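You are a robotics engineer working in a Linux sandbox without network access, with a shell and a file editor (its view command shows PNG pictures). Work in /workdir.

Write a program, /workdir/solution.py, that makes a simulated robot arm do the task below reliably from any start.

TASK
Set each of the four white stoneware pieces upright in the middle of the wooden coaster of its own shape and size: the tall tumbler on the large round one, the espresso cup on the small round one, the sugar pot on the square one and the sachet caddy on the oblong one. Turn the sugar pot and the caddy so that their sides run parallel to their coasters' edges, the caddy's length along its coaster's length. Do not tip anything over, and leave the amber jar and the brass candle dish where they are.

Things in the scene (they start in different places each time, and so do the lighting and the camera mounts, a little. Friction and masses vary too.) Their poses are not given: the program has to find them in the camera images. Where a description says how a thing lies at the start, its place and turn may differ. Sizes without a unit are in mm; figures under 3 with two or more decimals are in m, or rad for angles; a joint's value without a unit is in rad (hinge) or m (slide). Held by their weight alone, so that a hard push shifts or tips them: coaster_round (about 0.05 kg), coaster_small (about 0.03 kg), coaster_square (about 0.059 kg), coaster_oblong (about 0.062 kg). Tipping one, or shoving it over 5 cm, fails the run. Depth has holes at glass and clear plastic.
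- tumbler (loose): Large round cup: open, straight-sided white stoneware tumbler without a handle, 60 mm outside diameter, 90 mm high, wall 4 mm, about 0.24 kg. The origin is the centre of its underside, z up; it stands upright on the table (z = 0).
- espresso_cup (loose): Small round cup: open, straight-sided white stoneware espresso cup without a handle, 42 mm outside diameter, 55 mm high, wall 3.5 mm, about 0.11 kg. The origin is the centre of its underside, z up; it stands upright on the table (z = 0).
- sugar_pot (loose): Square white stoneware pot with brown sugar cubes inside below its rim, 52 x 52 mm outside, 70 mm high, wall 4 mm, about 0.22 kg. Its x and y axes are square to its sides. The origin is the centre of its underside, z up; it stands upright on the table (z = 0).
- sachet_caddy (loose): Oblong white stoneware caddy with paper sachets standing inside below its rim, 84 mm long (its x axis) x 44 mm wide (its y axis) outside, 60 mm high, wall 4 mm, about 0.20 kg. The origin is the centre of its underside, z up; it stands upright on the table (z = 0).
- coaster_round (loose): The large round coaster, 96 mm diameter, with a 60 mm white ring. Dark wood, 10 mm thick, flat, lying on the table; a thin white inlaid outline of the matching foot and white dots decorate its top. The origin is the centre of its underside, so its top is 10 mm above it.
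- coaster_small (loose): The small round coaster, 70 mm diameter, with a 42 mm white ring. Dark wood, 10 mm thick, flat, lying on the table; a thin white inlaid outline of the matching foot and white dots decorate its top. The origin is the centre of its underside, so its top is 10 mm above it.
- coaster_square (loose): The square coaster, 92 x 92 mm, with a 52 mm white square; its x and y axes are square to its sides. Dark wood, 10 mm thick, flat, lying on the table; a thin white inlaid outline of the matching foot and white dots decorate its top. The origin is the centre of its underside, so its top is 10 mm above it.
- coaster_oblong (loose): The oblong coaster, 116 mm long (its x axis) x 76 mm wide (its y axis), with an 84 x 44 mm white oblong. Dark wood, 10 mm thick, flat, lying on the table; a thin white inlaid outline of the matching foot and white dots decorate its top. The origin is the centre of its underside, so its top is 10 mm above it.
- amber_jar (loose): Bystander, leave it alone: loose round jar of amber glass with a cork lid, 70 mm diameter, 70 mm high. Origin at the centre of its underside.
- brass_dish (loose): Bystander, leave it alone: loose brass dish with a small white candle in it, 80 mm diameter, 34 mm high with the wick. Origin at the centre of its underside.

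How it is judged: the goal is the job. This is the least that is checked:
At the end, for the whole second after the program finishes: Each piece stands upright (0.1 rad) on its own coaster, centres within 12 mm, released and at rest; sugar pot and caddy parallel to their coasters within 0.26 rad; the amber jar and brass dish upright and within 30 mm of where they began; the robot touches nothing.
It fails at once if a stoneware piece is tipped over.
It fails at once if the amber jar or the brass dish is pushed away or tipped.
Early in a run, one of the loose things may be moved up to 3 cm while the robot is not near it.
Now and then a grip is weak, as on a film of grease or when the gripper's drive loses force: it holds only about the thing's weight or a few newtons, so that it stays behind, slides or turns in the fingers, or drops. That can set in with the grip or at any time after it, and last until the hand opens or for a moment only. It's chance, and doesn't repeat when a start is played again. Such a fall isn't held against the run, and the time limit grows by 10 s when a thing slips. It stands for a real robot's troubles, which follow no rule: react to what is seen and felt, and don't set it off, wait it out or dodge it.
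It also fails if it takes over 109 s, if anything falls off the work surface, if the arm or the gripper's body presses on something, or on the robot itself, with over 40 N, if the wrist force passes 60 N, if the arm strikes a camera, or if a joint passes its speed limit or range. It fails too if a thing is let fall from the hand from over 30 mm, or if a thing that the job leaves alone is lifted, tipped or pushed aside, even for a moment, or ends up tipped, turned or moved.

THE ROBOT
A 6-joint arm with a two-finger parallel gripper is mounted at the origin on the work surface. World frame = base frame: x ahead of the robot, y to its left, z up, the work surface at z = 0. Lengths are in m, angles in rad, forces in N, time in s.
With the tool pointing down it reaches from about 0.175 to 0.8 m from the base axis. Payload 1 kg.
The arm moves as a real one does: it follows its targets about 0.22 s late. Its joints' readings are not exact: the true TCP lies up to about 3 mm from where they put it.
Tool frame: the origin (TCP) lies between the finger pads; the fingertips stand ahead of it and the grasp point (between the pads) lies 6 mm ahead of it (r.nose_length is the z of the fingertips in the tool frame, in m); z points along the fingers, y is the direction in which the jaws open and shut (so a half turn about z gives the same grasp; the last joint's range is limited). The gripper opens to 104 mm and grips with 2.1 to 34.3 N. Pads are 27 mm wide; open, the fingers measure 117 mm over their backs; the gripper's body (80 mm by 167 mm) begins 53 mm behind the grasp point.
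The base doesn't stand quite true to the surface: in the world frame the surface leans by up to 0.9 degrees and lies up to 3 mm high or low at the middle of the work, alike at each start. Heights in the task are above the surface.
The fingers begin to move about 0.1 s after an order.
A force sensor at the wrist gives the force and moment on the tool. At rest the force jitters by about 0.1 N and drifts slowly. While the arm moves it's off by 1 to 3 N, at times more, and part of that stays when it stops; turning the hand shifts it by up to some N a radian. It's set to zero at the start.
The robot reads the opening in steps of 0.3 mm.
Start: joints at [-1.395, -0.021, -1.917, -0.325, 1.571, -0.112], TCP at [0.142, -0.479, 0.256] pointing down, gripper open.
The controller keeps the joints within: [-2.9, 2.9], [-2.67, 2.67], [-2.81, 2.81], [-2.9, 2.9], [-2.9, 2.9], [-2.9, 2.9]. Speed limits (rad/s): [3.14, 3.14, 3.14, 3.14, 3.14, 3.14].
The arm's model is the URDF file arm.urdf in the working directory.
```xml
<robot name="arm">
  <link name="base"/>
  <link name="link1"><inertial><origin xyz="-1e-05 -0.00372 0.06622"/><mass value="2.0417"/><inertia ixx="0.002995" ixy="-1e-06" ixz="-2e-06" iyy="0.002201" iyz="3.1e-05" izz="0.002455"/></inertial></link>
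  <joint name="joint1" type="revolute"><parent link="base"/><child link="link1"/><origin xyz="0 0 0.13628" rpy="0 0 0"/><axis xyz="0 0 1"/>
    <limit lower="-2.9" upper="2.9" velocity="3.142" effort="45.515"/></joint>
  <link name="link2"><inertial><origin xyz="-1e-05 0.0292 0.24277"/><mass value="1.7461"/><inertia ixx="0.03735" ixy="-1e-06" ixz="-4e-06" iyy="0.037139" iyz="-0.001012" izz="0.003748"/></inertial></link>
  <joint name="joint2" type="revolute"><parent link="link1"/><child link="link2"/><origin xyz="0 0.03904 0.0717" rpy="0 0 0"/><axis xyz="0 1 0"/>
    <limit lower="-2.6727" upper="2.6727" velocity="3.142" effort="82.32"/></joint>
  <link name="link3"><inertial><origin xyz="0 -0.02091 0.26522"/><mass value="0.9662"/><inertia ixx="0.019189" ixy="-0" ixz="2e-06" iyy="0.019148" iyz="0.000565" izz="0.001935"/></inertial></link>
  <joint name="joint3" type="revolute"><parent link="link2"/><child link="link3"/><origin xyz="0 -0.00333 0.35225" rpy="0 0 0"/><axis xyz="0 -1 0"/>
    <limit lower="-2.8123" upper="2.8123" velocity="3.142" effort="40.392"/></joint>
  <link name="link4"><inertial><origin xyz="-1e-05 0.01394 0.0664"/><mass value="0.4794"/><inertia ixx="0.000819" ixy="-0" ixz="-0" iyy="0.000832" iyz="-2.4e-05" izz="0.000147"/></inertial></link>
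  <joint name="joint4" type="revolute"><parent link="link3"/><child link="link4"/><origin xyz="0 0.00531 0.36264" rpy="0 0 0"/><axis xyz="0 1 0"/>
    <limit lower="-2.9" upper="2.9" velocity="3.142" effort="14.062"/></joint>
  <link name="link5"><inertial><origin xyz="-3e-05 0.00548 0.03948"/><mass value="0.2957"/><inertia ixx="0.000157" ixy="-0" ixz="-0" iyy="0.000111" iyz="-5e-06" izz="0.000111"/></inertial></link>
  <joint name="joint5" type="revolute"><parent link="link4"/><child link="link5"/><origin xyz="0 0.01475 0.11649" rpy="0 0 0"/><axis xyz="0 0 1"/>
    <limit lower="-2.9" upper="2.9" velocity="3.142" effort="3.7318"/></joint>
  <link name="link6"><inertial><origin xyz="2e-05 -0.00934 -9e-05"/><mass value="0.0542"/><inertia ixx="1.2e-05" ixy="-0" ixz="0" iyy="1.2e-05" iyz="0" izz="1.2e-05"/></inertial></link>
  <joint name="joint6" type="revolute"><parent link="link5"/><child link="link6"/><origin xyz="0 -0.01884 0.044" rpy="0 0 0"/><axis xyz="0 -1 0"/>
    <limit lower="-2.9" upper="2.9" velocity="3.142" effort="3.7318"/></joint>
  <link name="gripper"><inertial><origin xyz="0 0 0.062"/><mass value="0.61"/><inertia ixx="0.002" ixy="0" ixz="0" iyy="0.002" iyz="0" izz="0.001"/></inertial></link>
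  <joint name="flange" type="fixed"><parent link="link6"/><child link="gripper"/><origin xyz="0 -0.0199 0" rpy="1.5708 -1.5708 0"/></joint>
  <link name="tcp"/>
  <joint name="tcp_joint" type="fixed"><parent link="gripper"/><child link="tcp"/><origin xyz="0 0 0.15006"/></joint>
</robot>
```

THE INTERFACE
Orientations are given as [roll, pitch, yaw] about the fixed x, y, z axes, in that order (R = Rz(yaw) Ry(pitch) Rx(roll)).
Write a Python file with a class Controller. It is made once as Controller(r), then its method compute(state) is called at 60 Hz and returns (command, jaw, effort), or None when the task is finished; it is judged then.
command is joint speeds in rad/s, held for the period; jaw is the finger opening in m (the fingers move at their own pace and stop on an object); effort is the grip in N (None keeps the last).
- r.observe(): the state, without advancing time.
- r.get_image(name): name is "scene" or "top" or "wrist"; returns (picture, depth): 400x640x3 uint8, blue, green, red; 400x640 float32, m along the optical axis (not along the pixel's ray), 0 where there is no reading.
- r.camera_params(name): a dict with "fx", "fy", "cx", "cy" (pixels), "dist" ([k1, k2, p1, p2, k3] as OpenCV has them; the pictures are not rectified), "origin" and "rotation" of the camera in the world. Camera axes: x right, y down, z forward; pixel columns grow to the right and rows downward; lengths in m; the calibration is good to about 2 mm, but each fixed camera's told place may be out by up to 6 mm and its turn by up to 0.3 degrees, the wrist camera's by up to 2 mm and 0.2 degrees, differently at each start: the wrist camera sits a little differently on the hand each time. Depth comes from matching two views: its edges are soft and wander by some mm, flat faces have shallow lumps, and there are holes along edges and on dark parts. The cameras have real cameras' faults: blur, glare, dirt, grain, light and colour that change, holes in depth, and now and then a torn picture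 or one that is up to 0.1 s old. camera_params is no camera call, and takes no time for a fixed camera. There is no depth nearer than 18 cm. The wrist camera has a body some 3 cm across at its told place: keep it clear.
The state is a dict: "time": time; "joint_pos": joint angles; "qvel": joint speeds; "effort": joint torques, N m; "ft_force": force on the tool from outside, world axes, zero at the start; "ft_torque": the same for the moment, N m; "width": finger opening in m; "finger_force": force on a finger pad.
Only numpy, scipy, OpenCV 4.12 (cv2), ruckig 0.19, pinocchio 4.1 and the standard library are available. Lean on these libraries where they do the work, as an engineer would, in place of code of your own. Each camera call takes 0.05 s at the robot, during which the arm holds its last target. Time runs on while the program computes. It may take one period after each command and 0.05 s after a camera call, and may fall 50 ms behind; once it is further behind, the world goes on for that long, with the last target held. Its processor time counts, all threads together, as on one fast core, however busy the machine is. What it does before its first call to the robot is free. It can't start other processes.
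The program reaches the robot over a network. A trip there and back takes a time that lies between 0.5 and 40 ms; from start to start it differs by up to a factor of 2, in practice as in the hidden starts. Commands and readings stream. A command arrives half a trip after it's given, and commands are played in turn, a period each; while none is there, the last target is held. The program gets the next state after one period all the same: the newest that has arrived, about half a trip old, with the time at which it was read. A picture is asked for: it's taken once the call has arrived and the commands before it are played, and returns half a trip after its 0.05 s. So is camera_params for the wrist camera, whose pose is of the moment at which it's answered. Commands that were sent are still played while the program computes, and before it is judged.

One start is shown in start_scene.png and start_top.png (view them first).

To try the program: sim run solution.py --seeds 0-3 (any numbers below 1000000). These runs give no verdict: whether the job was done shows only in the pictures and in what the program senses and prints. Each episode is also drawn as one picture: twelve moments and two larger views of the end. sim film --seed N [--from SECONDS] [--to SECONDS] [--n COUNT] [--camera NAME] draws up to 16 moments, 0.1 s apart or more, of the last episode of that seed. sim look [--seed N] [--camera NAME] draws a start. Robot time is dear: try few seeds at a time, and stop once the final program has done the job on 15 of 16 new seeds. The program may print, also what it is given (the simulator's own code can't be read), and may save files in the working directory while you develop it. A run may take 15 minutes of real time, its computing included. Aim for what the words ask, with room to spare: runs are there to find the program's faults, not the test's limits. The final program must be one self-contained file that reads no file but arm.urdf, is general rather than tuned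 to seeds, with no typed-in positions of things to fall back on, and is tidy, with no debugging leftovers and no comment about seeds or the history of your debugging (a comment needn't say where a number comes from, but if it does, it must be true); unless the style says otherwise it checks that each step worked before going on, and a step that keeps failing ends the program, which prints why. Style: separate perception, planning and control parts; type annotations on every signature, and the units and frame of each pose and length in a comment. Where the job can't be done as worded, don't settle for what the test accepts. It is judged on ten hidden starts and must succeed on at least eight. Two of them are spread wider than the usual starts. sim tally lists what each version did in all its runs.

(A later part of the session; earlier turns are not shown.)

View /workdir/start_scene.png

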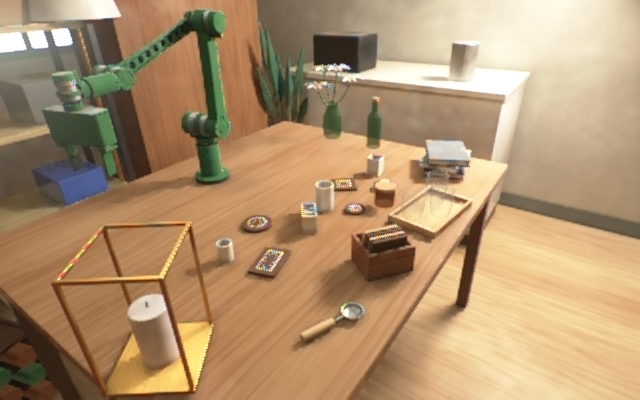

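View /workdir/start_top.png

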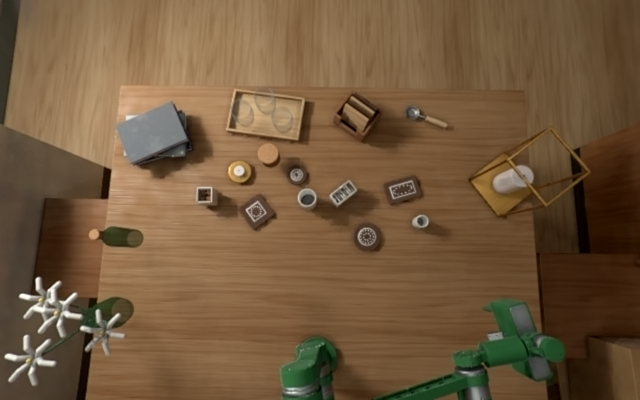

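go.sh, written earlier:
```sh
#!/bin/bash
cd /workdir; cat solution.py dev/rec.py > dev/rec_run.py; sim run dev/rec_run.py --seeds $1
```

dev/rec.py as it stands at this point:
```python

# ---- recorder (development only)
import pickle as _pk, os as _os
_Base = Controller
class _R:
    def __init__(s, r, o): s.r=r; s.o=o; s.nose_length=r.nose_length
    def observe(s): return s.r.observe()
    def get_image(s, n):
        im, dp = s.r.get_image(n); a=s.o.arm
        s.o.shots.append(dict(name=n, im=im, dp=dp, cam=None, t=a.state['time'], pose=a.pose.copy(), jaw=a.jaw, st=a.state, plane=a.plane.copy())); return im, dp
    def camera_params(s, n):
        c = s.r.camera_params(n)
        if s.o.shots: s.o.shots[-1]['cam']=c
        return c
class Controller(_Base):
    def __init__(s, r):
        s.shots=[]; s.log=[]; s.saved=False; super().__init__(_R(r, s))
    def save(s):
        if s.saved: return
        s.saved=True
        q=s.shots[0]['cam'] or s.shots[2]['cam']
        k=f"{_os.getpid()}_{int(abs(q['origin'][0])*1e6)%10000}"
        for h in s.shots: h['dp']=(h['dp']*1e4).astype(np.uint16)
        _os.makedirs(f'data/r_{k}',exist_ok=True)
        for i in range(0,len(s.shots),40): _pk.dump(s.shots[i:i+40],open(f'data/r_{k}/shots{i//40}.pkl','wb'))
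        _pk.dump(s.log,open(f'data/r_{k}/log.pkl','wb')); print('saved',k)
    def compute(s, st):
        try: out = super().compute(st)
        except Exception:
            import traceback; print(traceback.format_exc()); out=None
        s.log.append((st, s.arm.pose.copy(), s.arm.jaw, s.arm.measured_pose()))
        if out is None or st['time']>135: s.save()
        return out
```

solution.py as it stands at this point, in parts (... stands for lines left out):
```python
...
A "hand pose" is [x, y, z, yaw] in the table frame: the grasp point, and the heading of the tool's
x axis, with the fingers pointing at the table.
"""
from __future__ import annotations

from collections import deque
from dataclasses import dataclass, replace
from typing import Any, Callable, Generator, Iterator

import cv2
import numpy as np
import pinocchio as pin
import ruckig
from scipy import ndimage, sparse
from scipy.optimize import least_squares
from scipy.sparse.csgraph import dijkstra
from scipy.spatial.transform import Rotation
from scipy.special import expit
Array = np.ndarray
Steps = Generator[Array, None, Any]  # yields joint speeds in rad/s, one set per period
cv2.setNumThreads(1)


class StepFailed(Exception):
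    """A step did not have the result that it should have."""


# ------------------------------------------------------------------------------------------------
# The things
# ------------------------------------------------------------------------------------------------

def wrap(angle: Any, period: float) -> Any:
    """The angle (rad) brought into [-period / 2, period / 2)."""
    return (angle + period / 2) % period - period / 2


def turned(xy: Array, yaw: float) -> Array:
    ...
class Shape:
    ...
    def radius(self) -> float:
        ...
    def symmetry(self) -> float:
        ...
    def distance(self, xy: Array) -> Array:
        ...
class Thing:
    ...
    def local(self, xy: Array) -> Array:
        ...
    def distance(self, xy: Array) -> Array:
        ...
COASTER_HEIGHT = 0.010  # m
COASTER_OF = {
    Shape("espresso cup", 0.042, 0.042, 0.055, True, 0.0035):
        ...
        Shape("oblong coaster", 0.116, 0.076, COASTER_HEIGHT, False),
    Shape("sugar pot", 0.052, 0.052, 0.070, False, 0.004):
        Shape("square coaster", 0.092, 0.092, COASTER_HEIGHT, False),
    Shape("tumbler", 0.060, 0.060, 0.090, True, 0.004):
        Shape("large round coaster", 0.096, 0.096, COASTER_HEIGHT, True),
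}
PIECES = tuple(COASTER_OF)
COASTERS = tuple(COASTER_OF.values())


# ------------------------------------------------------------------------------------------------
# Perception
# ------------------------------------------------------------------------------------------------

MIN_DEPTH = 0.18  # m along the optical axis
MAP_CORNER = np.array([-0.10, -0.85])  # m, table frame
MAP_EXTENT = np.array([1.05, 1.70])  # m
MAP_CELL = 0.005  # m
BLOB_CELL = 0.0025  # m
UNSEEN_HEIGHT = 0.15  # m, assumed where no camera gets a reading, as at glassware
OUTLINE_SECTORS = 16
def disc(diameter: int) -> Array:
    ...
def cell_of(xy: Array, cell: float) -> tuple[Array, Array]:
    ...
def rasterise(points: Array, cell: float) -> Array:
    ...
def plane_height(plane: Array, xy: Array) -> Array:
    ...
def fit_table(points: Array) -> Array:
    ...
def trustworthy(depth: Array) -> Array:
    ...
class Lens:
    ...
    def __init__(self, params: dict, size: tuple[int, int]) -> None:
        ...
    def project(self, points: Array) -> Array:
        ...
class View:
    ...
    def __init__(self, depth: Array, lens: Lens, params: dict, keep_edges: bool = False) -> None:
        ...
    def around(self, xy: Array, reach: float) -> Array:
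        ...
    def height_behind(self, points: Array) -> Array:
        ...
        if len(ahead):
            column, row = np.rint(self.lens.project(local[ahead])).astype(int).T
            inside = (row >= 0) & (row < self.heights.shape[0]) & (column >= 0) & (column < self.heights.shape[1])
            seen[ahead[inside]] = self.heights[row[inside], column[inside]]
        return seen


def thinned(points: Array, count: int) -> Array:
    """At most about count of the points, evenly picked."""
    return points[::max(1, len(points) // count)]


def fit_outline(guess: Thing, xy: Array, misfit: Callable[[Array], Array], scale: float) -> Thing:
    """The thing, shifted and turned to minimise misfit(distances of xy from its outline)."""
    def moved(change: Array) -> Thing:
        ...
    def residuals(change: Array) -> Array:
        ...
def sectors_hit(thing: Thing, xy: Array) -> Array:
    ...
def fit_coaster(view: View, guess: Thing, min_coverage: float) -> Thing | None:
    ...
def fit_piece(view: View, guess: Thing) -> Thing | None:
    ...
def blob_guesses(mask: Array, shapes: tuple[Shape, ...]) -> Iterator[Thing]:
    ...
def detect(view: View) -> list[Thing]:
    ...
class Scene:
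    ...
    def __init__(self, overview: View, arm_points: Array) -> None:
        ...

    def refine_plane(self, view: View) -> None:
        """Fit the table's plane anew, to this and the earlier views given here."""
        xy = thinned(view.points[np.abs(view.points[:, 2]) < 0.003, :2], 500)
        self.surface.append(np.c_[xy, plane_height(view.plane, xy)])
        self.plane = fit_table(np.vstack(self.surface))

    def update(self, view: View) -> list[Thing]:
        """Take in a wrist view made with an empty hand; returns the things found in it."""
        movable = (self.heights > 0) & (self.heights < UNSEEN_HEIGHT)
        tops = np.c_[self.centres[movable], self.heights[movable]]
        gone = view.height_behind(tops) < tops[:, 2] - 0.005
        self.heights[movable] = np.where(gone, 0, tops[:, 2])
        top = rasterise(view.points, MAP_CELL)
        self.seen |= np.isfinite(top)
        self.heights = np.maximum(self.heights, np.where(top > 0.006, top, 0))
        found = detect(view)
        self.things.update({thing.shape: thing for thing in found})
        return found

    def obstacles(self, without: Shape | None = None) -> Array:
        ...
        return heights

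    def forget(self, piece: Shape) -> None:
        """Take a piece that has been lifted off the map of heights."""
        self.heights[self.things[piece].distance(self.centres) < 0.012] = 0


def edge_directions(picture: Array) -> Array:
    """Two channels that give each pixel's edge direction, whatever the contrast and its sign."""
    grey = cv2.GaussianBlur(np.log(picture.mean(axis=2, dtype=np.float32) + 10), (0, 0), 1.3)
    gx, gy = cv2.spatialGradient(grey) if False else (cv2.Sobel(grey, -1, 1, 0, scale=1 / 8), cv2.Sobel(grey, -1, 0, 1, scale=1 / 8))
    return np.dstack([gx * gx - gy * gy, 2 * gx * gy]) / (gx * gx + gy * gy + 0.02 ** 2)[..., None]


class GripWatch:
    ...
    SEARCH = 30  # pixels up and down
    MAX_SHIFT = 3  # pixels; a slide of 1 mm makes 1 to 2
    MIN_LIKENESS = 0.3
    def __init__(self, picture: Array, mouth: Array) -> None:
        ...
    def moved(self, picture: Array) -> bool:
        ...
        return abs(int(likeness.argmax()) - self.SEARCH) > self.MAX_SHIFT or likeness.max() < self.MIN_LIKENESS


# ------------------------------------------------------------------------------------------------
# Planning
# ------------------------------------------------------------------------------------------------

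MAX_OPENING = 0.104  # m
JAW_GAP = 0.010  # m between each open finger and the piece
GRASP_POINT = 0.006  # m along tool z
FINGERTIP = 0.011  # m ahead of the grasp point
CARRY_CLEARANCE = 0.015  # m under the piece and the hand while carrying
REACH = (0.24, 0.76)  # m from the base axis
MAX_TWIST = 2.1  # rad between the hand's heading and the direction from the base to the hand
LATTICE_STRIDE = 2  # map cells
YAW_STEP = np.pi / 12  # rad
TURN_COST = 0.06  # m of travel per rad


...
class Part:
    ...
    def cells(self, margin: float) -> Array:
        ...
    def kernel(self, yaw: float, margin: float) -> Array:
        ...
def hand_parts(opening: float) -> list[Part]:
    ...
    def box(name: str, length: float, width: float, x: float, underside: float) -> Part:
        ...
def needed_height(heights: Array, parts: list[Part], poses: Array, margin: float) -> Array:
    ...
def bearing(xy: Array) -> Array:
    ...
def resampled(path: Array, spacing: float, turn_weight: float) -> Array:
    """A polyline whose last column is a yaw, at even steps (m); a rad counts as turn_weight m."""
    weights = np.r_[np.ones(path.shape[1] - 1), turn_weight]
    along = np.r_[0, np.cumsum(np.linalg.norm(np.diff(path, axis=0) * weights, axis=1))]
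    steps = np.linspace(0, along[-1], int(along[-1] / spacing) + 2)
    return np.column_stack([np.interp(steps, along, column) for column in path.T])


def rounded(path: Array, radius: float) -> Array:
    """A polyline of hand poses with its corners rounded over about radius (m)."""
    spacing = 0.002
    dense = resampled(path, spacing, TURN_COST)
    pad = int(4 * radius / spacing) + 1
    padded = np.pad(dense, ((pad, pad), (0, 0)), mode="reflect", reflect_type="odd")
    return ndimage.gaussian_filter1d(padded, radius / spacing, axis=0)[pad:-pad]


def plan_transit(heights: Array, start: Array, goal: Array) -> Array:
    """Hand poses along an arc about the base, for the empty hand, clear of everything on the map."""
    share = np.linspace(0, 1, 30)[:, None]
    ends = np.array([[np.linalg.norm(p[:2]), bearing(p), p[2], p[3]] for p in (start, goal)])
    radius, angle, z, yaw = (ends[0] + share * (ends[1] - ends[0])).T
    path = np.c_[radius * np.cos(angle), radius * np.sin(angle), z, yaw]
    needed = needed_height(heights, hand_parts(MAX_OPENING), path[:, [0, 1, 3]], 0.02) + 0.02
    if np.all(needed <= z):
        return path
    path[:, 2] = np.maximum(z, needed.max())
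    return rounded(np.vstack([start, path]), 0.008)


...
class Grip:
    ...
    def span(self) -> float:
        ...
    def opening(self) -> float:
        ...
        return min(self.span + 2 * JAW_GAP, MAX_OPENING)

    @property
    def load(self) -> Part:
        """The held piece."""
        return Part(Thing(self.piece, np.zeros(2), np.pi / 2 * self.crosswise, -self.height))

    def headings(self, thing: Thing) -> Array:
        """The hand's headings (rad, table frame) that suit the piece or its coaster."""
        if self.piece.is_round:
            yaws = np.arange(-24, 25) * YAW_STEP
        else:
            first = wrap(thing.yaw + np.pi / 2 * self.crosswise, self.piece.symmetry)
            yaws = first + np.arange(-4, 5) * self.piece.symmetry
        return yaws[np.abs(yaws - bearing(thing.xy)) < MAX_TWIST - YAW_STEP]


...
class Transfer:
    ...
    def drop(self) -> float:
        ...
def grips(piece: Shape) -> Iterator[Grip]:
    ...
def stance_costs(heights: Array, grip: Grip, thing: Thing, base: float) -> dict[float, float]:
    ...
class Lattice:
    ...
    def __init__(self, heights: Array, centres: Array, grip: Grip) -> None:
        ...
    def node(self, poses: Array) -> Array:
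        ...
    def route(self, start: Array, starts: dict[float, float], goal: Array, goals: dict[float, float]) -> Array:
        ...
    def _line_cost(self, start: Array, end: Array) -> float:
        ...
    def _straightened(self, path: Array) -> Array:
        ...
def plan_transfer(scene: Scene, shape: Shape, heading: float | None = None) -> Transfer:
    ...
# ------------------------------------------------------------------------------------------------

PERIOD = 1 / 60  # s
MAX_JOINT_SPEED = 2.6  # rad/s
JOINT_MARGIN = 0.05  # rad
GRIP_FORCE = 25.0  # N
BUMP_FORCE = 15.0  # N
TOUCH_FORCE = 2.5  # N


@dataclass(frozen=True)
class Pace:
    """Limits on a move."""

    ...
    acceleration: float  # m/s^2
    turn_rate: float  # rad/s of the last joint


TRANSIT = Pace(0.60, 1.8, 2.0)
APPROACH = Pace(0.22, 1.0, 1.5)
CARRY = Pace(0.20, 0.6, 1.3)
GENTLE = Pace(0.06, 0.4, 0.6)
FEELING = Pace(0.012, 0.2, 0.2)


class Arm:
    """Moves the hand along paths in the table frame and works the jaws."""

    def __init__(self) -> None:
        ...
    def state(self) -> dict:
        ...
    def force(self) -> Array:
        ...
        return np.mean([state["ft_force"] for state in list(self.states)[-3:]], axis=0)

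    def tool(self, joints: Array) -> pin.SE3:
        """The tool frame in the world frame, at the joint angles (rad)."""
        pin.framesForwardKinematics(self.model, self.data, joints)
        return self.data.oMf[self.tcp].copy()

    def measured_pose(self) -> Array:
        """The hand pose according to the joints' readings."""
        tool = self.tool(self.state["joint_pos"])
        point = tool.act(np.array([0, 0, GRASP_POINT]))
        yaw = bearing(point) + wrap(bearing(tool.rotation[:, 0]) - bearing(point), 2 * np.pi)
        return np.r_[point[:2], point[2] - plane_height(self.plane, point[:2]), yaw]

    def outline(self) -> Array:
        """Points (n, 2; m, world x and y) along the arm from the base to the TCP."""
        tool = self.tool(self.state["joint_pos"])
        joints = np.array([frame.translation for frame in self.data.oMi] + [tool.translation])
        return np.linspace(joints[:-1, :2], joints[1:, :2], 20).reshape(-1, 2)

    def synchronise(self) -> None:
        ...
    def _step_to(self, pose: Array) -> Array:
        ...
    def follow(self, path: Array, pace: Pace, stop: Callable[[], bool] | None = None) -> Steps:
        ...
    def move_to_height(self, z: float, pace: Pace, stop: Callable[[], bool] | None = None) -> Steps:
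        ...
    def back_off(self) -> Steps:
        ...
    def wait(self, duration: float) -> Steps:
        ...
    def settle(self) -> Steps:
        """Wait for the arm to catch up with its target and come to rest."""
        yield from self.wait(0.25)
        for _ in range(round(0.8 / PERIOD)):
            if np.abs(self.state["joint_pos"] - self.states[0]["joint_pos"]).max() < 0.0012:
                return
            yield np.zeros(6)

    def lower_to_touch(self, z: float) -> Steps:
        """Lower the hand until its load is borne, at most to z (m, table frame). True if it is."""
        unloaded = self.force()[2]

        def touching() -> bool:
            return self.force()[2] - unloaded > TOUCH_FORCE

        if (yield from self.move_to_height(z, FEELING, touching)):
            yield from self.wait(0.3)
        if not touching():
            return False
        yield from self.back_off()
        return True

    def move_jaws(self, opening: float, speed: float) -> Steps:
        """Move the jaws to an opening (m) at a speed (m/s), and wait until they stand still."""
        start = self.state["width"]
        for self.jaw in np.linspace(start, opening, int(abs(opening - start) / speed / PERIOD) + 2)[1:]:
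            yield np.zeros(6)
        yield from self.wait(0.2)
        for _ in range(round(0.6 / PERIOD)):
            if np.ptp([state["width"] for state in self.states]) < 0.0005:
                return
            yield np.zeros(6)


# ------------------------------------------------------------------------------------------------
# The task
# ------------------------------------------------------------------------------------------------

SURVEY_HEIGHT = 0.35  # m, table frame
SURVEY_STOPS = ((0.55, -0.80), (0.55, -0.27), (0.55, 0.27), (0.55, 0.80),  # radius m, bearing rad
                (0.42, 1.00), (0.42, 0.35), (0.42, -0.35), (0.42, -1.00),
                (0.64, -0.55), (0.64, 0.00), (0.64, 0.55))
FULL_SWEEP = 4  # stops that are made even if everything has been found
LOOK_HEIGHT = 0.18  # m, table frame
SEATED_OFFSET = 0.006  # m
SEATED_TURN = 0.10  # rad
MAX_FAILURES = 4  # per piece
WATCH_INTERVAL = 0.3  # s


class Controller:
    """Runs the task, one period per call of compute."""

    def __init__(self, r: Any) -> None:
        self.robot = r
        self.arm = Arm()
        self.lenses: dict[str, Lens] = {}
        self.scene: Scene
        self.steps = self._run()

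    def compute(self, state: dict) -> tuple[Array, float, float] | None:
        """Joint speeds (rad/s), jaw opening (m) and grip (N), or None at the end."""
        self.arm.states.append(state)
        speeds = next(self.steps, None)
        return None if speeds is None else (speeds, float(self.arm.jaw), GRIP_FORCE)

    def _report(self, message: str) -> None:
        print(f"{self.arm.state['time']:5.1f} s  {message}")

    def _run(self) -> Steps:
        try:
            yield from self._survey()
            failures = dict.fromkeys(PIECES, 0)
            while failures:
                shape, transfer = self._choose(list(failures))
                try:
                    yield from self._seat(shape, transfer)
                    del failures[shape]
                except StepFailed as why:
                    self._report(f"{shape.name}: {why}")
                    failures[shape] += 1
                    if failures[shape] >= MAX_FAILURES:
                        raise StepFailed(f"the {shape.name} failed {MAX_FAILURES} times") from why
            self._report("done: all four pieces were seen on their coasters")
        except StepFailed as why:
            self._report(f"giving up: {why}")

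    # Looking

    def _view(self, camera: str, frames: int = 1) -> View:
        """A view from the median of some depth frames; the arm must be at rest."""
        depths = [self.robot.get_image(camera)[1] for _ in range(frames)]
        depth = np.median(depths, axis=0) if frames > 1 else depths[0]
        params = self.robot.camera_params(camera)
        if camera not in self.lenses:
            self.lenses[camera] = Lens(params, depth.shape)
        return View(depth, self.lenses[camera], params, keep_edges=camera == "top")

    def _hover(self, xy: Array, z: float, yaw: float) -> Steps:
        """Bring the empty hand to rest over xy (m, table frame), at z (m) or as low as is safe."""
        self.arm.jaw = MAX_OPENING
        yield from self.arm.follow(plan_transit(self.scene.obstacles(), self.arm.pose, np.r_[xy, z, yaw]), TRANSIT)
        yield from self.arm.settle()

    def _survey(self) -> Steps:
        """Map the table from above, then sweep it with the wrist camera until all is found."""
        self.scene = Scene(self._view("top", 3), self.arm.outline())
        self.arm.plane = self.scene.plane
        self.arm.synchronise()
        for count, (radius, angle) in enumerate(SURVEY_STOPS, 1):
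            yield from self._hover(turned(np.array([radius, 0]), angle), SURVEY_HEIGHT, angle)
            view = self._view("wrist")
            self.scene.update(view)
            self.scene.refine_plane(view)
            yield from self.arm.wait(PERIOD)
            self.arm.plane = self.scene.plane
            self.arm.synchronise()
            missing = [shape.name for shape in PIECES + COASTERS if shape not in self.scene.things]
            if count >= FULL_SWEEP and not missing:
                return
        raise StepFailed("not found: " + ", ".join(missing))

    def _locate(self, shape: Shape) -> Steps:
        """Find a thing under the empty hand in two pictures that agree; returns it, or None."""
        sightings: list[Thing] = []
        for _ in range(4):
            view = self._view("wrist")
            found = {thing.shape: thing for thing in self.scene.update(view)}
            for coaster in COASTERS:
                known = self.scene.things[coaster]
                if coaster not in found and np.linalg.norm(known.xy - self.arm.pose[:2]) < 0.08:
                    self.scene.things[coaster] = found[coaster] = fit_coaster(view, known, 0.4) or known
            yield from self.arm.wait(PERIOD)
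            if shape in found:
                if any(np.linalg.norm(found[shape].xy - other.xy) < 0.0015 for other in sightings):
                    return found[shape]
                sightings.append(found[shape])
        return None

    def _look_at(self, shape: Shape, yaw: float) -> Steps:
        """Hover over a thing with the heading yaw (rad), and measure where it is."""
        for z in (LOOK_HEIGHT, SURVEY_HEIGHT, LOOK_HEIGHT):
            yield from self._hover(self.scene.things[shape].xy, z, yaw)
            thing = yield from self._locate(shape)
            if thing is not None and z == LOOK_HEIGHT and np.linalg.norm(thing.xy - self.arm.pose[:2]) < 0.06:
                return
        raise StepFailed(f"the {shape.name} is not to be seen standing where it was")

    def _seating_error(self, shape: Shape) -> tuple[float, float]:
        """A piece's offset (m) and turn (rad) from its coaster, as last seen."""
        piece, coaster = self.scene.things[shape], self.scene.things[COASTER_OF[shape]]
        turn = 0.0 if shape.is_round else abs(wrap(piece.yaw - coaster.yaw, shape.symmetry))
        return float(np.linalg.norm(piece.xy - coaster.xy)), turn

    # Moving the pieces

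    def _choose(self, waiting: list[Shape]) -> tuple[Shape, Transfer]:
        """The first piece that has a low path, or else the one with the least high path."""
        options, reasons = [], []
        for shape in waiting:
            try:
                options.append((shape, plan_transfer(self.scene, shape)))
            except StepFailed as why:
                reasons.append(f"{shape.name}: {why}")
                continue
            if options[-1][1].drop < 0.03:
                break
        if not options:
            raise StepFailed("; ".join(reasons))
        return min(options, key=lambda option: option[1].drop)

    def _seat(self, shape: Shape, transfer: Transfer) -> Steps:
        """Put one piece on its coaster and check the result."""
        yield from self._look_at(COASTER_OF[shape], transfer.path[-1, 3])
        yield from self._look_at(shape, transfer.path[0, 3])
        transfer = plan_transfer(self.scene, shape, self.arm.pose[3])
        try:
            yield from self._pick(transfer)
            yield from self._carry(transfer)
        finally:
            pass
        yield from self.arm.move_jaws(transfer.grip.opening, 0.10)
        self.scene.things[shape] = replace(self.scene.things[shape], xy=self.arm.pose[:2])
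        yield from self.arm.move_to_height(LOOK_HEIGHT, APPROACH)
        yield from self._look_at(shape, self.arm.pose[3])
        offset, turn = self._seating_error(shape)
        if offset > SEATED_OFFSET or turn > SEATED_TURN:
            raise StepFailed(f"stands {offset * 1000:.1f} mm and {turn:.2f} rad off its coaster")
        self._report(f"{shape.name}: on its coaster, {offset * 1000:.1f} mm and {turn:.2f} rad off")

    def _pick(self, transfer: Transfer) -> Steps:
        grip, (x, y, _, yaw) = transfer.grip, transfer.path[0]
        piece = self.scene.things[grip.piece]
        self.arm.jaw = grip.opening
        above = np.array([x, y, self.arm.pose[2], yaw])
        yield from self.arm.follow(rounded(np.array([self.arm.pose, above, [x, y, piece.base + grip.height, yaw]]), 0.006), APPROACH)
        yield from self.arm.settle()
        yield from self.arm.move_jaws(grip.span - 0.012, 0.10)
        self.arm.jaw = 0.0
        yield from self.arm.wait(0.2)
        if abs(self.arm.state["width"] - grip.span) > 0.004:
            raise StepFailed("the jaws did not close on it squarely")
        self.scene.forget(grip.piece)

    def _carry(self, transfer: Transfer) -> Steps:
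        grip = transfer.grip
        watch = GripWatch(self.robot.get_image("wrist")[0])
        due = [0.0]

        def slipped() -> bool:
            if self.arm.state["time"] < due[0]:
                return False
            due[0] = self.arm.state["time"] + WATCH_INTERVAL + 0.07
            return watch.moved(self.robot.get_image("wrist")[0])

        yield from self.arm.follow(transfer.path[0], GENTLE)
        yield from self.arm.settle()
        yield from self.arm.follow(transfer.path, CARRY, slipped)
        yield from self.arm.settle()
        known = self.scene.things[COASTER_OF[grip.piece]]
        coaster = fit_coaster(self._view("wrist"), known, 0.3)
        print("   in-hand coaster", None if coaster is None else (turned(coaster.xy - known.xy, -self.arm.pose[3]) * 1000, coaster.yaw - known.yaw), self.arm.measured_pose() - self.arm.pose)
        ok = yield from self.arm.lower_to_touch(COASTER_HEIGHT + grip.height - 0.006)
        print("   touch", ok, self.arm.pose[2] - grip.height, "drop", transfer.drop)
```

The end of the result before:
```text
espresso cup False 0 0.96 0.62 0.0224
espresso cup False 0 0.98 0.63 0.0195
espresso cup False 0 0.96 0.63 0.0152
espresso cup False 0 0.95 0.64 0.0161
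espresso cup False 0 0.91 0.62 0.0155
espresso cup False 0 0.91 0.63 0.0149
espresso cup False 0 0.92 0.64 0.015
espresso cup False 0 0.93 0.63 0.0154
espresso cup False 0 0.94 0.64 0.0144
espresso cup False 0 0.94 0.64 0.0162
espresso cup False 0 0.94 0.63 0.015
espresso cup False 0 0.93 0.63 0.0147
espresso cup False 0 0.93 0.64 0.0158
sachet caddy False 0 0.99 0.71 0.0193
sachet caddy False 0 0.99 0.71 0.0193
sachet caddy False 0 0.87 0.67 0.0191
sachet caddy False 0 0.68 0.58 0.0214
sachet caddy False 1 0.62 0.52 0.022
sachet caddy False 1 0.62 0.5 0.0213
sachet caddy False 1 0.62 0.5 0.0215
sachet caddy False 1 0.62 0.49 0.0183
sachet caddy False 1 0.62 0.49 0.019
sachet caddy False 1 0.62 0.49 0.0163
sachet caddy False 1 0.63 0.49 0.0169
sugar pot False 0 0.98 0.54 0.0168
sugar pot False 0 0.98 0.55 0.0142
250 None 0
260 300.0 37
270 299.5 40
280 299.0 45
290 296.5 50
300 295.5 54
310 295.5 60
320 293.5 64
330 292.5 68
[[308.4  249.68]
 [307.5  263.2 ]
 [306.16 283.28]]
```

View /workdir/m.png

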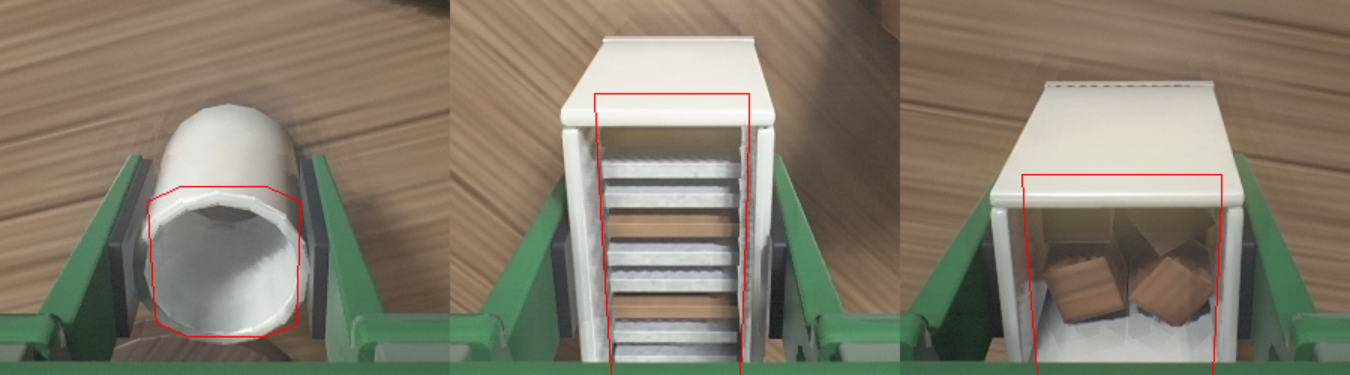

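```bash
cd /workdir; python3 - <<'EOF'
s=open('solution.py').read()
a=s.index("def edge_directions"); b=s.index("# ------------------------------------------------------------------------------------------------\n# Planning")
s=s[:a]+'''class WristMount:
    """The wrist camera's place on the hand, corrected sideways by where it sees the shut fingers."""

    def __init__(self, lens: Lens, params: dict, tool: pin.SE3) -> None:
        """params are the camera's when the tool frame is at tool (world frame)."""
        rotation = Rotation.from_euler("xyz", params["rotation"]).as_matrix()
        self.told = tool.actInv(pin.SE3(rotation, np.asarray(params["origin"], float)))  # tool frame
        self.lens = lens
        self.errors: list[float] = []  # m along the camera's x axis

    @property
    def shift(self) -> Array:
        """The camera's true place less its told place (m, camera frame)."""
        return np.array([np.median(self.errors) if self.errors else 0.0, 0.0, 0.0])

    def in_camera(self, points: Array) -> Array:
        """Points (n, 3; m) taken from the tool frame into the camera frame."""
        return (points - self.told.translation) @ self.told.rotation - self.shift

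    def calibrate(self, depth: Array) -> None:
        """Use a depth picture (m) in which the shut fingers, too near to be read, leave a hole."""
        seam = self.in_camera(np.linspace([PAD_WIDTH / 2, 0, 0.004], [PAD_WIDTH / 2, 0, -0.020], 20))
        shift = self.shift[0]
        for (column, row), distance in zip(self.lens.project(seam), seam[:, 2]):
            columns = np.arange(-50, 51) + round(column)
            hole = columns[ndimage.binary_opening(depth[round(row), columns] < MIN_DEPTH, iterations=3)]
            if 20 < len(hole) < 75 and np.ptp(hole) < len(hole):
                self.errors.append(shift + (column - hole.mean()) * distance / self.lens.matrix[0, 0])

    def corrected(self, params: dict) -> dict:
        """The camera's parameters with its origin (m, world frame) put right."""
        return params | {"origin": params["origin"] + Rotation.from_euler("xyz", params["rotation"]).apply(self.shift)}


def level_edges(picture: Array) -> Array:
    """How far each pixel is on an edge along the rows, from 0 to 1, whatever its contrast."""
    grey = cv2.GaussianBlur(np.log(picture.mean(axis=2, dtype=np.float32) + 10), (0, 0), 1.3)
    down, across = np.gradient(grey)
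    return down ** 2 / (down ** 2 + across ** 2 + 0.02 ** 2)


class GripWatch:
    """Tells from wrist pictures whether the held piece has moved in the fingers.

    The camera rides on the hand, so the piece's rim keeps its place in the picture. Between the
    jaws the piece can only slide or swing in ways that move the rim up or down the picture.
    """

    SEARCH = 25  # pixels up and down
    MAX_SHIFT = 3  # pixels; a slide of 1 mm makes 1 to 2
    MIN_LIKENESS = 0.3

    def __init__(self, picture: Array, rim: Array) -> None:
        """rim (2, 2; column, row) holds the ends of the stretch of rim nearest to the camera."""
        left, right = np.sort(rim[:, 0]).astype(int)
        row = int(rim[:, 1].mean())
        self.window = np.s_[row - 12 - self.SEARCH:min(row + 50 + self.SEARCH, len(picture) - 15), left:right]
        self.template = level_edges(picture[self.window])[self.SEARCH:-self.SEARCH]

    def moved(self, picture: Array) -> bool:
        """Whether the rim is no longer where it was."""
        likeness = cv2.matchTemplate(level_edges(picture[self.window]), self.template, cv2.TM_CCOEFF_NORMED)
        return abs(int(likeness.argmax()) - self.SEARCH) > self.MAX_SHIFT or likeness.max() < self.MIN_LIKENESS


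'''+s[b:]
s=s.replace('''MAX_OPENING = 0.104  # m
JAW_GAP = 0.010  # m between each open finger and the piece
GRASP_POINT = 0.006  # m along tool z
FINGERTIP = 0.011  # m ahead of the grasp point
''','''JAW_GAP = 0.010  # m between each open finger and the piece
''')
s=s.replace('''COASTERS = tuple(COASTER_OF.values())
''','''COASTERS = tuple(COASTER_OF.values())

MAX_OPENING = 0.104  # m
PAD_WIDTH = 0.027  # m along tool x
GRASP_POINT = 0.006  # m along tool z
FINGERTIP = 0.011  # m ahead of the grasp point
''')
s=s.replace("# The things\n","# The things and the hand\n")
s=s.replace("REACH = (0.24, 0.76)  # m from the base axis","REACH = (0.24, 0.78)  # m from the base axis, for the hand near the table")
s=s.replace('''    ends = np.array([[np.linalg.norm(p[:2]), bearing(p), p[2], p[3]] for p in (start, goal)])
''','''    ends = np.array([[np.linalg.norm(p[:2]), bearing(p), p[2], p[3]] for p in (start, goal)])
    ends[1, 0] = min(ends[1, 0], greatest_reach(goal[2]))
''')
s=s.replace('''def plan_transit(''','''def greatest_reach(z: float) -> float:
    """How far (m) from the base axis the hand goes at the height z (m), the elbow still bent."""
    wrist_offset, arm_length, wrist_above_shoulder = 0.116, 0.690, z + 0.012
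    return wrist_offset + float(np.sqrt(arm_length ** 2 - wrist_above_shoulder ** 2))


def plan_transit(''')
s=s.replace('''    def headings(self''','''    @property
    def near_rim(self) -> Array:
        """Ends (2, 3; m, tool frame) of a stretch along the rim on the wrist camera's side."""
        x = (self.piece.width if self.crosswise else self.piece.length) / 2
        return np.array([[x, side * 0.38 * self.span, GRASP_POINT + self.height - self.piece.height] for side in (-1, 1)])

    def headings(self''')
s=s.replace('''# ------------------------------------------------------------------------------------------------
# Control
''','''def plan_set_down(scene: Scene, transfer: Transfer, pose: Array) -> tuple[Array, float]:
    """The way along the path from a hand pose to the nearest place where the piece would stand flat.

    Returns the hand poses (n, 4) and the height (m, table frame) of what it would stand on.
    """
    grip, path = transfer.grip, transfer.path
    heights, track = scene.obstacles(without=grip.piece), path[:, [0, 1, 3]]
    on_coaster = scene.things[COASTER_OF[grip.piece]].distance(path[:, :2]) < -0.015
    floor = np.where(on_coaster, COASTER_HEIGHT, 0.0)
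    fits = ((needed_height(heights, [grip.load], track, 0.002) < floor + grip.height + 0.005)
            & (needed_height(heights, hand_parts(grip.opening), track, 0.002) < floor + grip.height - 0.004))
    fits[[0, -1]] = True
    here = nearest_index(path, pose)
    there = min(np.flatnonzero(fits), key=lambda index: abs(index - here))
    way = path[here:there + 1] if there >= here else path[there:here + 1][::-1]
    return way, float(floor[there])


# ------------------------------------------------------------------------------------------------
# Control
''')
s=s.replace('''def rounded(path''','''def nearest_index(path: Array, pose: Array) -> int:
    """Which of the hand poses (n, 4) is nearest to a hand pose."""
    return int(np.linalg.norm((path - pose) * [1, 1, 1, TURN_COST], axis=1).argmin())


def rounded(path''')
s=s.replace('''GENTLE = Pace(0.06, 0.4, 0.6)''','''GENTLE = Pace(0.09, 0.5, 0.8)''')
a=s.index("    def lower_to_touch"); b=s.index("    def move_jaws")
s=s[:a]+'''    def lower_to_touch(self, z: float) -> Steps:
        """Lower the hand until its load is borne, as expected at z (m, table frame). True if felt."""
        unloaded = self.force()[2]

        def touching() -> bool:
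            return self.force()[2] - unloaded > TOUCH_FORCE

        if (yield from self.move_to_height(z + 0.004, LOWERING, touching)):
            if (yield from self.move_to_height(z - 0.006, FEELING, touching)):
                yield from self.wait(0.3)
        felt = touching()
        yield from self.back_off()
        return felt

'''+s[b:]
s=s.replace("FEELING = Pace(","LOWERING = Pace(0.035, 0.3, 0.2)\nFEELING = Pace(")
s=s.replace("TOUCH_FORCE = 2.5","TOUCH_FORCE = 3.0")
a=s.index("SURVEY_HEIGHT = 0.35")
s=s[:a]+'''SURVEY_HEIGHT = 0.35  # m, table frame
SURVEY_STOPS = ((0.58, -0.72), (0.60, -0.24), (0.60, 0.24), (0.58, 0.72),  # radius m, bearing rad
                (0.44, 0.95), (0.44, 0.32), (0.44, -0.32), (0.44, -0.95),
                (0.69, -0.48), (0.69, 0.00), (0.69, 0.48))
FULL_SWEEP = 4  # stops that are made even if everything has been found
LOOK_HEIGHT = 0.18  # m, table frame
SEATED_OFFSET = 0.006  # m
SEATED_TURN = 0.10  # rad
MAX_MOVES = 4  # of one piece in a row
MAX_SETBACKS = 3  # times that a piece may be put off until later
LAST_INSPECTION = 90.0  # s; after this there is no time left to put anything right


class Controller:
    """Runs the task, one period per call of compute."""

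    def __init__(self, r: Any) -> None:
        self.robot = r
        self.arm = Arm()
        self.scene: Scene
        self.mount: WristMount
        self.steps = self._run()

    def compute(self, state: dict) -> tuple[Array, float, float] | None:
        """Joint speeds (rad/s), jaw opening (m) and grip (N), or None at the end."""
        self.arm.states.append(state)
        speeds = next(self.steps, None)
        return None if speeds is None else (speeds, float(self.arm.jaw), GRIP_FORCE)

    def _report(self, message: str) -> None:
        print(f"{self.arm.state['time']:5.1f} s  {message}")

    def _run(self) -> Steps:
        try:
            self._overview()
            yield from self._survey()
            order = yield from self._seat_all()
            for shape in order[:-1]:
                if self.arm.state["time"] < LAST_INSPECTION:
                    yield from self._seat(shape, self._easy_heading(shape))
            self._report("done: all four pieces were seen on their coasters")
        except StepFailed as why:
            self._report(f"giving up: {why}")

    # Looking

    def _overview(self) -> None:
        """Map the table with the top camera; the arm must be at rest."""
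        depth = np.median([self.robot.get_image("top")[1] for _ in range(3)], axis=0)
        top, wrist = self.robot.camera_params("top"), self.robot.camera_params("wrist")
        self.scene = Scene(View(depth, Lens(top, depth.shape), top, keep_edges=True), self.arm.outline())
        self.mount = WristMount(Lens(wrist, depth.shape), wrist, self.arm.tool(self.arm.state["joint_pos"]))
        self.arm.plane = self.scene.plane
        self.arm.synchronise()

    def _wrist_view(self) -> View:
        """A view from the wrist camera; the arm must be at rest."""
        depth = self.robot.get_image("wrist")[1]
        params = self.robot.camera_params("wrist")
        if self.arm.state["width"] < 0.002:
            self.mount.calibrate(depth)
        return View(depth, self.mount.lens, self.mount.corrected(params))

    def _hover(self, xy: Array, z: float, yaw: float) -> Steps:
        """Bring the empty hand to rest over xy (m, table frame), at z (m) or as low as is safe."""
        yield from self.arm.follow(plan_transit(self.scene.obstacles(), self.arm.pose, np.r_[xy, z, yaw]), TRANSIT)
        yield from self.arm.settle()

    def _survey(self) -> Steps:
        """Sweep the table with the wrist camera until every piece and coaster is found."""
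        self.arm.jaw = 0.0
        for count, (radius, angle) in enumerate(SURVEY_STOPS, 1):
            yield from self._hover(turned(np.array([radius, 0]), angle), SURVEY_HEIGHT, angle)
            view = self._wrist_view()
            self.scene.update(view)
            self.scene.refine_plane(view)
            self.arm.plane = self.scene.plane
            self.arm.pose = self.arm.pose_at(self.arm.target)
            missing = [shape.name for shape in PIECES + COASTERS if shape not in self.scene.things]
            if count >= FULL_SWEEP and not missing:
                return
        raise StepFailed("not found: " + ", ".join(missing))

    def _locate(self, shape: Shape) -> Steps:
        """Measure a thing under the empty hand. True once two pictures agree on its place."""
        sightings: list[Thing] = []
        for _ in range(4):
            found = self.scene.update(self._wrist_view(), focus=COASTER_OF.get(shape, shape))
            yield from self.arm.wait(PERIOD)
            self.arm.synchronise()
            if shape in found:
                if any(np.linalg.norm(found[shape].xy - other.xy) < 0.0015 for other in sightings):
                    return True
                sightings.append(found[shape])
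        return False

    def _look_at(self, shape: Shape, yaw: float) -> Steps:
        """Hover over a thing with the heading yaw (rad) and measure it, searching wider if need be."""
        self.arm.jaw = MAX_OPENING
        for z in (LOOK_HEIGHT, LOOK_HEIGHT + 0.03, SURVEY_HEIGHT, LOOK_HEIGHT):
            yield from self._hover(self.scene.things[shape].xy, z, yaw)
            found = yield from self._locate(shape)
            if found and z < SURVEY_HEIGHT and np.linalg.norm(self.scene.things[shape].xy - self.arm.pose[:2]) < 0.07:
                return
        raise StepFailed(f"the {shape.name} is not to be seen standing upright")

    def _easy_heading(self, shape: Shape) -> float:
        """A heading (rad) for looking at a thing that takes little turning of the hand."""
        twist = np.clip(self.arm.pose[3] - bearing(self.arm.pose), -1.0, 1.0)
        return float(bearing(self.scene.things[shape].xy) + twist)

    # Choosing and checking

    def _choose(self, waiting: list[Shape]) -> Transfer:
        """The transfer of the first piece that has a low path, or else the least high one."""
        options, reasons = [], []
        for shape in waiting:
            try:
                options.append(plan_transfer(self.scene, shape))
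            except StepFailed as why:
                reasons.append(f"{shape.name}: {why}")
                continue
            if options[-1].drop < 0.03:
                break
        if not options:
            raise StepFailed("; ".join(reasons))
        return min(options, key=lambda transfer: transfer.drop)

    def _seat_all(self) -> Steps:
        """Seat the pieces, low ones first, and return the order in which they were seated."""
        waiting, seated, setbacks = list(PIECES), [], 0
        while waiting:
            transfer = self._choose(waiting)
            shape = transfer.grip.piece
            waiting.remove(shape)
            try:
                yield from self._look_at(COASTER_OF[shape], transfer.path[-1, 3])
                yield from self._seat(shape, transfer.path[0, 3])
                seated.append(shape)
            except StepFailed as why:
                setbacks += 1
                if setbacks > MAX_SETBACKS:
                    raise
                self._report(f"{shape.name}: put off until later: {why}")
                waiting.append(shape)
        return seated

    def _seat(self, shape: Shape, yaw: float) -> Steps:
        """Look at a piece with the heading yaw (rad), and move it until it is seen on its coaster."""
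        for moves in range(MAX_MOVES + 1):
            yield from self._look_at(shape, yaw)
            piece, coaster = self.scene.things[shape], self.scene.things[COASTER_OF[shape]]
            offset = np.linalg.norm(piece.xy - coaster.xy)
            turn = 0.0 if shape.is_round else abs(wrap(piece.yaw - coaster.yaw, shape.symmetry))
            if offset < SEATED_OFFSET and turn < SEATED_TURN and piece.base > 0:
                self._report(f"{shape.name}: on its coaster, {offset * 1000:.1f} mm and {turn:.2f} rad off")
                return
            if moves < MAX_MOVES:
                yield from self._move(plan_transfer(self.scene, shape, self.arm.pose[3]))
                yaw = self.arm.pose[3]
        raise StepFailed(f"the {shape.name} is not on its coaster after {MAX_MOVES} tries")

    # Moving a piece

    def _move(self, transfer: Transfer) -> Steps:
        """Carry out a transfer. If it goes wrong, the piece is set down where that is safe."""
        grip = transfer.grip
        try:
            yield from self._grasp(transfer)
            watch = GripWatch(self.robot.get_image("wrist")[0],
                              self.mount.lens.project(self.mount.in_camera(grip.near_rim)))
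            yield from self._carry(transfer, watch)
            yield from self._place(grip, watch)
        except StepFailed as why:
            self._report(f"{grip.piece.name}: {why}")
            yield from self._set_down(transfer)
        yield from self.arm.move_jaws(grip.opening, 0.10)
        self.scene.things[grip.piece] = replace(self.scene.things[grip.piece], xy=self.arm.pose[:2])
        yield from self.arm.move_to_height(LOOK_HEIGHT, APPROACH)

    def _grasp(self, transfer: Transfer) -> Steps:
        """Come down around the piece and close the jaws on it."""
        grip, (x, y, _, yaw) = transfer.grip, transfer.path[0]
        self.arm.jaw = grip.opening
        above = plan_transit(self.scene.obstacles(), self.arm.pose, np.array([x, y, self.arm.pose[2], yaw]))
        down = [[x, y, above[-1, 2] - 0.03, yaw], [x, y, self.scene.things[grip.piece].base + grip.height, yaw]]
        yield from self.arm.follow(rounded(np.vstack([above, down]), 0.006), APPROACH)
        yield from self.arm.settle()
        yield from self.arm.move_jaws(grip.span - 0.012, 0.10)
        self.arm.jaw = 0.0
        yield from self.arm.wait(0.2)
        self.scene.forget(grip.piece)
        if not self._grip_feels_firm(grip):
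            raise StepFailed("the jaws did not close on it firmly")

    def _grip_feels_firm(self, grip: Grip) -> bool:
        """Whether the jaws press, and at the piece's width."""
        state = self.arm.state
        return abs(state["width"] - grip.span) < 0.004 and state["finger_force"] > GRIP_FORCE / 3

    def _check_grip(self, grip: Grip, watch: GripWatch) -> None:
        """Fail if the grip has given; a picture that says so must be borne out by another."""
        if not self._grip_feels_firm(grip):
            raise StepFailed("the grip gave")
        if all(watch.moved(self.robot.get_image("wrist")[0]) for _ in range(2)):
            raise StepFailed("it slipped in the fingers")

    def _convey(self, path: Array, pace: Pace, grip: Grip, watch: GripWatch) -> Steps:
        """Take the piece along hand poses (n, 4), stopping at any sign of a slip."""
        periods = count(1)

        def alarm() -> bool:
            picture_due = next(periods) % WATCH_PERIODS == 0
            return not self._grip_feels_firm(grip) or (picture_due and watch.moved(self.robot.get_image("wrist")[0]))

        while not (yield from self.arm.follow(path, pace, alarm)):
            yield from self.arm.settle()
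            self._check_grip(grip, watch)
            path = path[nearest_index(path, self.arm.pose):]

    def _carry(self, transfer: Transfer, watch: GripWatch) -> Steps:
        """Lift the piece and take it over its coaster, slowly for the last stretch."""
        grip, path = transfer.grip, transfer.path
        coaster = self.scene.things[COASTER_OF[grip.piece]]
        entry = int(np.argmax(coaster.distance(path[:, :2]) < grip.piece.radius + 0.01))
        yield from self._convey(path[:1], GENTLE, grip, watch)
        yield from self.arm.wait(0.35)
        self._check_grip(grip, watch)
        yield from self._convey(path[:entry + 1], CARRY, grip, watch)
        yield from self._convey(path[entry:], GENTLE, grip, watch)
        yield from self.arm.settle()

    def _place(self, grip: Grip, watch: GripWatch) -> Steps:
        """Line the piece up with the coaster as it is seen now, and lower it until it stands."""
        self._check_grip(grip, watch)
        coaster = self.scene.things[COASTER_OF[grip.piece]]
        coaster = fit_coaster(self._wrist_view(), coaster, 0.3) or coaster
        self.scene.things[coaster.shape] = coaster
        self.arm.synchronise()
        yaw = self.arm.pose[3]
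        if not grip.piece.is_round:
            yaw = min(grip.headings(coaster), key=lambda heading: abs(heading - self.arm.pose[3]))
        z = COASTER_HEIGHT + grip.height
        stance = np.r_[coaster.xy, yaw][None]
        if needed_height(self.scene.obstacles(grip.piece), hand_parts(grip.opening), stance, 0.0)[0] > z - 0.003:
            raise StepFailed("there is no room for the hand where its coaster is now")
        yield from self._convey(np.r_[coaster.xy, self.arm.pose[2], yaw][None], GENTLE, grip, watch)
        if not (yield from self.arm.lower_to_touch(z)):
            self._report(f"{grip.piece.name}: its coaster was not felt")

    def _set_down(self, transfer: Transfer) -> Steps:
        """Put a piece that is still between the jaws down at the nearest safe place."""
        grip = transfer.grip
        if self.arm.jaw == 0 and self.arm.state["width"] > grip.span / 2:
            way, floor = plan_set_down(self.scene, transfer, self.arm.pose)
            if len(way) > 2:
                yield from self.arm.follow(way, GENTLE)
                yield from self.arm.settle()
            yield from self.arm.lower_to_touch(floor + grip.height)
'''
s=s.replace("LAST_INSPECTION =","WATCH_PERIODS = 15  # between pictures of the carried piece\nLAST_INSPECTION =")
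s=s.replace("from typing","from itertools import count\nfrom typing")
s=s.replace("for count, (radius, angle) in enumerate(SURVEY_STOPS, 1)","for stops, (radius, angle) in enumerate(SURVEY_STOPS, 1)").replace("if count >= FULL_SWEEP","if stops >= FULL_SWEEP")
s=s.replace('''def thinned(points: Array, count: int) -> Array:
    """At most about count of the points, evenly picked."""
    return points[::max(1, len(points) // count)]''','''def thinned(points: Array, wanted: int) -> Array:
    """About the wanted number of the points, evenly picked."""
    return points[::max(1, len(points) // wanted)]''')
s=s.replace('''    def measured_pose(self) -> Array:
        """The hand pose according to the joints' readings."""
        tool = self.tool(self.state["joint_pos"])
''','''    def measured_pose(self) -> Array:
        """The hand pose according to the joints' readings."""
        return self.pose_at(self.state["joint_pos"])

    def pose_at(self, joints: Array) -> Array:
        """The hand pose at the joint angles (rad)."""
        tool = self.tool(joints)
''')
s=s.replace('''    def update(self, view: View) -> list[Thing]:
        """Take in a wrist view made with an empty hand; returns the things found in it."""''','''    def update(self, view: View, focus: Shape | None = None) -> dict[Shape, Thing]:
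        """Take in a wrist view made with an empty hand; returns the things found in it.

        focus is a known coaster that is to be followed even if it is partly hidden.
        """''')
s=s.replace('''        found = detect(view)
        self.things.update({thing.shape: thing for thing in found})
        return found''','''        found = {thing.shape: thing for thing in detect(view)}
        if focus is not None and focus not in found:
            if (coaster := fit_coaster(view, self.things[focus], 0.4)) is not None:
                found[focus] = coaster
        self.things.update(found)
        return found''')
open('solution.py','w').write(s)
EOF
cat > dev/load.py <<'EOF'
import sys,pickle,glob,time; sys.path.insert(0,'/workdir')
from solution import *
np.set_printoptions(precision=4,suppress=True,linewidth=200)
def load(k):
    S=[]
    for f in sorted(glob.glob(f'/workdir/data/r_{k}/shots*.pkl')): S+=pickle.load(open(f,'rb'))
    for s in S: s['dp']=s['dp'].astype(np.float32)/1e4
    try: L=pickle.load(open(f'/workdir/data/r_{k}/log.pkl','rb'))
    except FileNotFoundError: L=None
    return S,L
EOF
python3 - <<'EOF'
s=open('/workdir/dev/rec.py').read()
s=s.replace("if s.o.shots: s.o.shots[-1]['cam']=c","if s.o.shots and s.o.shots[-1]['name']==n: s.o.shots[-1]['cam']=c")
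s=s.replace("s.arm.measured_pose()))","s.arm.measured_pose(), s.arm.target.copy()))")
s=s.replace("class Controller(_Base):","""_fc=fit_coaster
def fit_coaster(v,g,c):
    o=_fc(v,g,c)
    if c==0.3: print('        in-hand coaster', None if o is None else ((o.xy-g.xy)*1000).round(1))
    return o
_pt=plan_transfer
def plan_transfer(sc,sh,h=None):
    o=_pt(sc,sh,h)
    if h is not None or o.drop>0.03: print('        plan',sh.name,'drop %.3f'%o.drop,'grip %.3f'%o.grip.height,o.grip.crosswise,o.path[0].round(2),o.path[-1].round(2),'len %.2f'%(len(o.path)*.002))
    return o
class Controller(_Base):""")
s=s.replace("print('saved',k)","print('saved',k,'shift',s.mount.shift[0].round(4))")
open('/workdir/dev/rec.py','w').write(s)
EOF
time dev/go.sh 2-4
```

```text
seed 2: ran (75.33 s, 6.43 s of it while the program computed)
  peaks (forces smoothed over 0.04 s; joint_speed as a share of its limit): {'wrist_N': 9.14, 'joint_speed': 0.59}
  printed:
            plan espresso cup drop 0.027 grip 0.033 False [0.7  0.06 0.05 0.  ] [0.57 0.01 0.06 0.  ] len 0.14
            in-hand coaster [0.1 1.6]
     20.8 s  espresso cup: on its coaster, 0.7 mm and 0.00 rad off
            plan sachet caddy drop 0.027 grip 0.035 False [ 0.51 -0.29  0.05  1.09] [ 0.43 -0.2   0.06 -0.28] len 0.20
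            in-hand coaster [-0.8  1.9]
     37.2 s  sachet caddy: on its coaster, 1.9 mm and 0.01 rad off
            plan sugar pot drop 0.027 grip 0.039 False [0.53 0.29 0.05 0.45] [0.42 0.13 0.07 0.58] len 0.21
            in-hand coaster [-0.5 -0.9]
     52.3 s  sugar pot: on its coaster, 0.9 mm and 0.01 rad off
            plan tumbler drop 0.027 grip 0.056 False [0.47 0.02 0.07 0.  ] [0.58 0.37 0.08 0.  ] len 0.38
            in-hand coaster [ 1.2 -1.6]
     68.4 s  tumbler: on its coaster, 2.5 mm and 0.00 rad off
     70.2 s  espresso cup: on its coaster, 0.7 mm and 0.00 rad off
     71.9 s  sachet caddy: on its coaster, 1.6 mm and 0.01 rad off
     73.7 s  sugar pot: on its coaster, 1.4 mm and 0.00 rad off
     73.7 s  done: all four pieces were seen on their coasters
    saved 7687_2161 shift 0.0011
seed 3: ran (79.67 s, 6.16 s of it while the program computed)
  peaks (forces smoothed over 0.04 s; joint_speed as a share of its limit): {'wrist_N': 5.6, 'joint_speed': 0.54}
  printed:
            plan espresso cup drop 0.027 grip 0.033 False [0.58 0.16 0.05 0.52] [ 0.55 -0.34  0.06  0.52] len 0.64
            in-hand coaster [0.3 0.4]
     25.7 s  espresso cup: on its coaster, 1.2 mm and 0.00 rad off
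            plan sachet caddy drop 0.027 grip 0.035 False [ 0.51  0.37  0.05 -0.48] [0.64 0.3  0.06 0.39] len 0.18
            in-hand coaster [ 0.2 -1.1]
     41.9 s  sachet caddy: on its coaster, 2.3 mm and 0.00 rad off
            plan sugar pot drop 0.027 grip 0.039 False [ 0.33 -0.34  0.05 -1.45] [ 0.48 -0.23  0.07 -0.62] len 0.20
            in-hand coaster [-2.1 -0.1]
     56.9 s  sugar pot: on its coaster, 0.3 mm and 0.01 rad off
            plan tumbler drop 0.027 grip 0.056 False [ 0.54 -0.07  0.07  0.52] [0.44 0.1  0.08 0.52] len 0.22
            in-hand coaster [ 0.2 -1.7]
     71.5 s  tumbler: on its coaster, 1.1 mm and 0.00 rad off
     73.6 s  espresso cup: on its coaster, 2.3 mm and 0.00 rad off
     76.0 s  sachet caddy: on its coaster, 2.2 mm and 0.01 rad off
     78.1 s  sugar pot: on its coaster, 1.4 mm and 0.00 rad off
     78.1 s  done: all four pieces were seen on their coasters
    saved 7688_6260 shift 0.0013
seed 4: ran (89.96 s, 6.4 s of it while the program computed)
  peaks (forces smoothed over 0.04 s; joint_speed as a share of its limit): {'wrist_N': 6.18, 'joint_speed': 0.45}
  printed:
            plan espresso cup drop 0.027 grip 0.033 False [0.63 0.07 0.05 0.79] [ 0.58 -0.32  0.06  0.26] len 0.52
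            in-hand coaster [0.6 0.7]
     24.0 s  espresso cup: on its coaster, 2.1 mm and 0.00 rad off
            plan sachet caddy drop 0.027 grip 0.035 False [ 0.6  -0.17  0.05 -1.03] [0.52 0.37 0.06 1.29] len 0.89
            in-hand coaster [ 1.4 -1.2]
     45.7 s  sachet caddy: on its coaster, 2.9 mm and 0.00 rad off
            plan sugar pot drop 0.027 grip 0.039 False [ 0.36 -0.42  0.05  0.58] [0.51 0.18 0.07 0.21] len 0.71
            in-hand coaster [ 0.2 -0.5]
     64.9 s  sugar pot: on its coaster, 4.2 mm and 0.01 rad off
            plan tumbler drop 0.027 grip 0.056 False [0.35 0.32 0.07 0.26] [ 0.44 -0.18  0.08  0.26] len 0.53
            in-hand coaster [ 0.3 -0.1]
     82.5 s  tumbler: on its coaster, 2.6 mm and 0.00 rad off
     84.2 s  espresso cup: on its coaster, 2.0 mm and 0.00 rad off
     86.7 s  sachet caddy: on its coaster, 3.1 mm and 0.00 rad off
     88.3 s  sugar pot: on its coaster, 4.2 mm and 0.01 rad off
     88.3 s  done: all four pieces were seen on their coasters
    saved 7690_3529 shift 0.0016
seed 2 drawn, picture: /workdir/pics/film_5_2.png
seed 3 drawn, picture: /workdir/pics/film_5_3.png
seed 4 drawn, picture: /workdir/pics/film_5_4.png
3 run

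real	3m52.739s
user	0m0.043s
sys	0m0.033s
```

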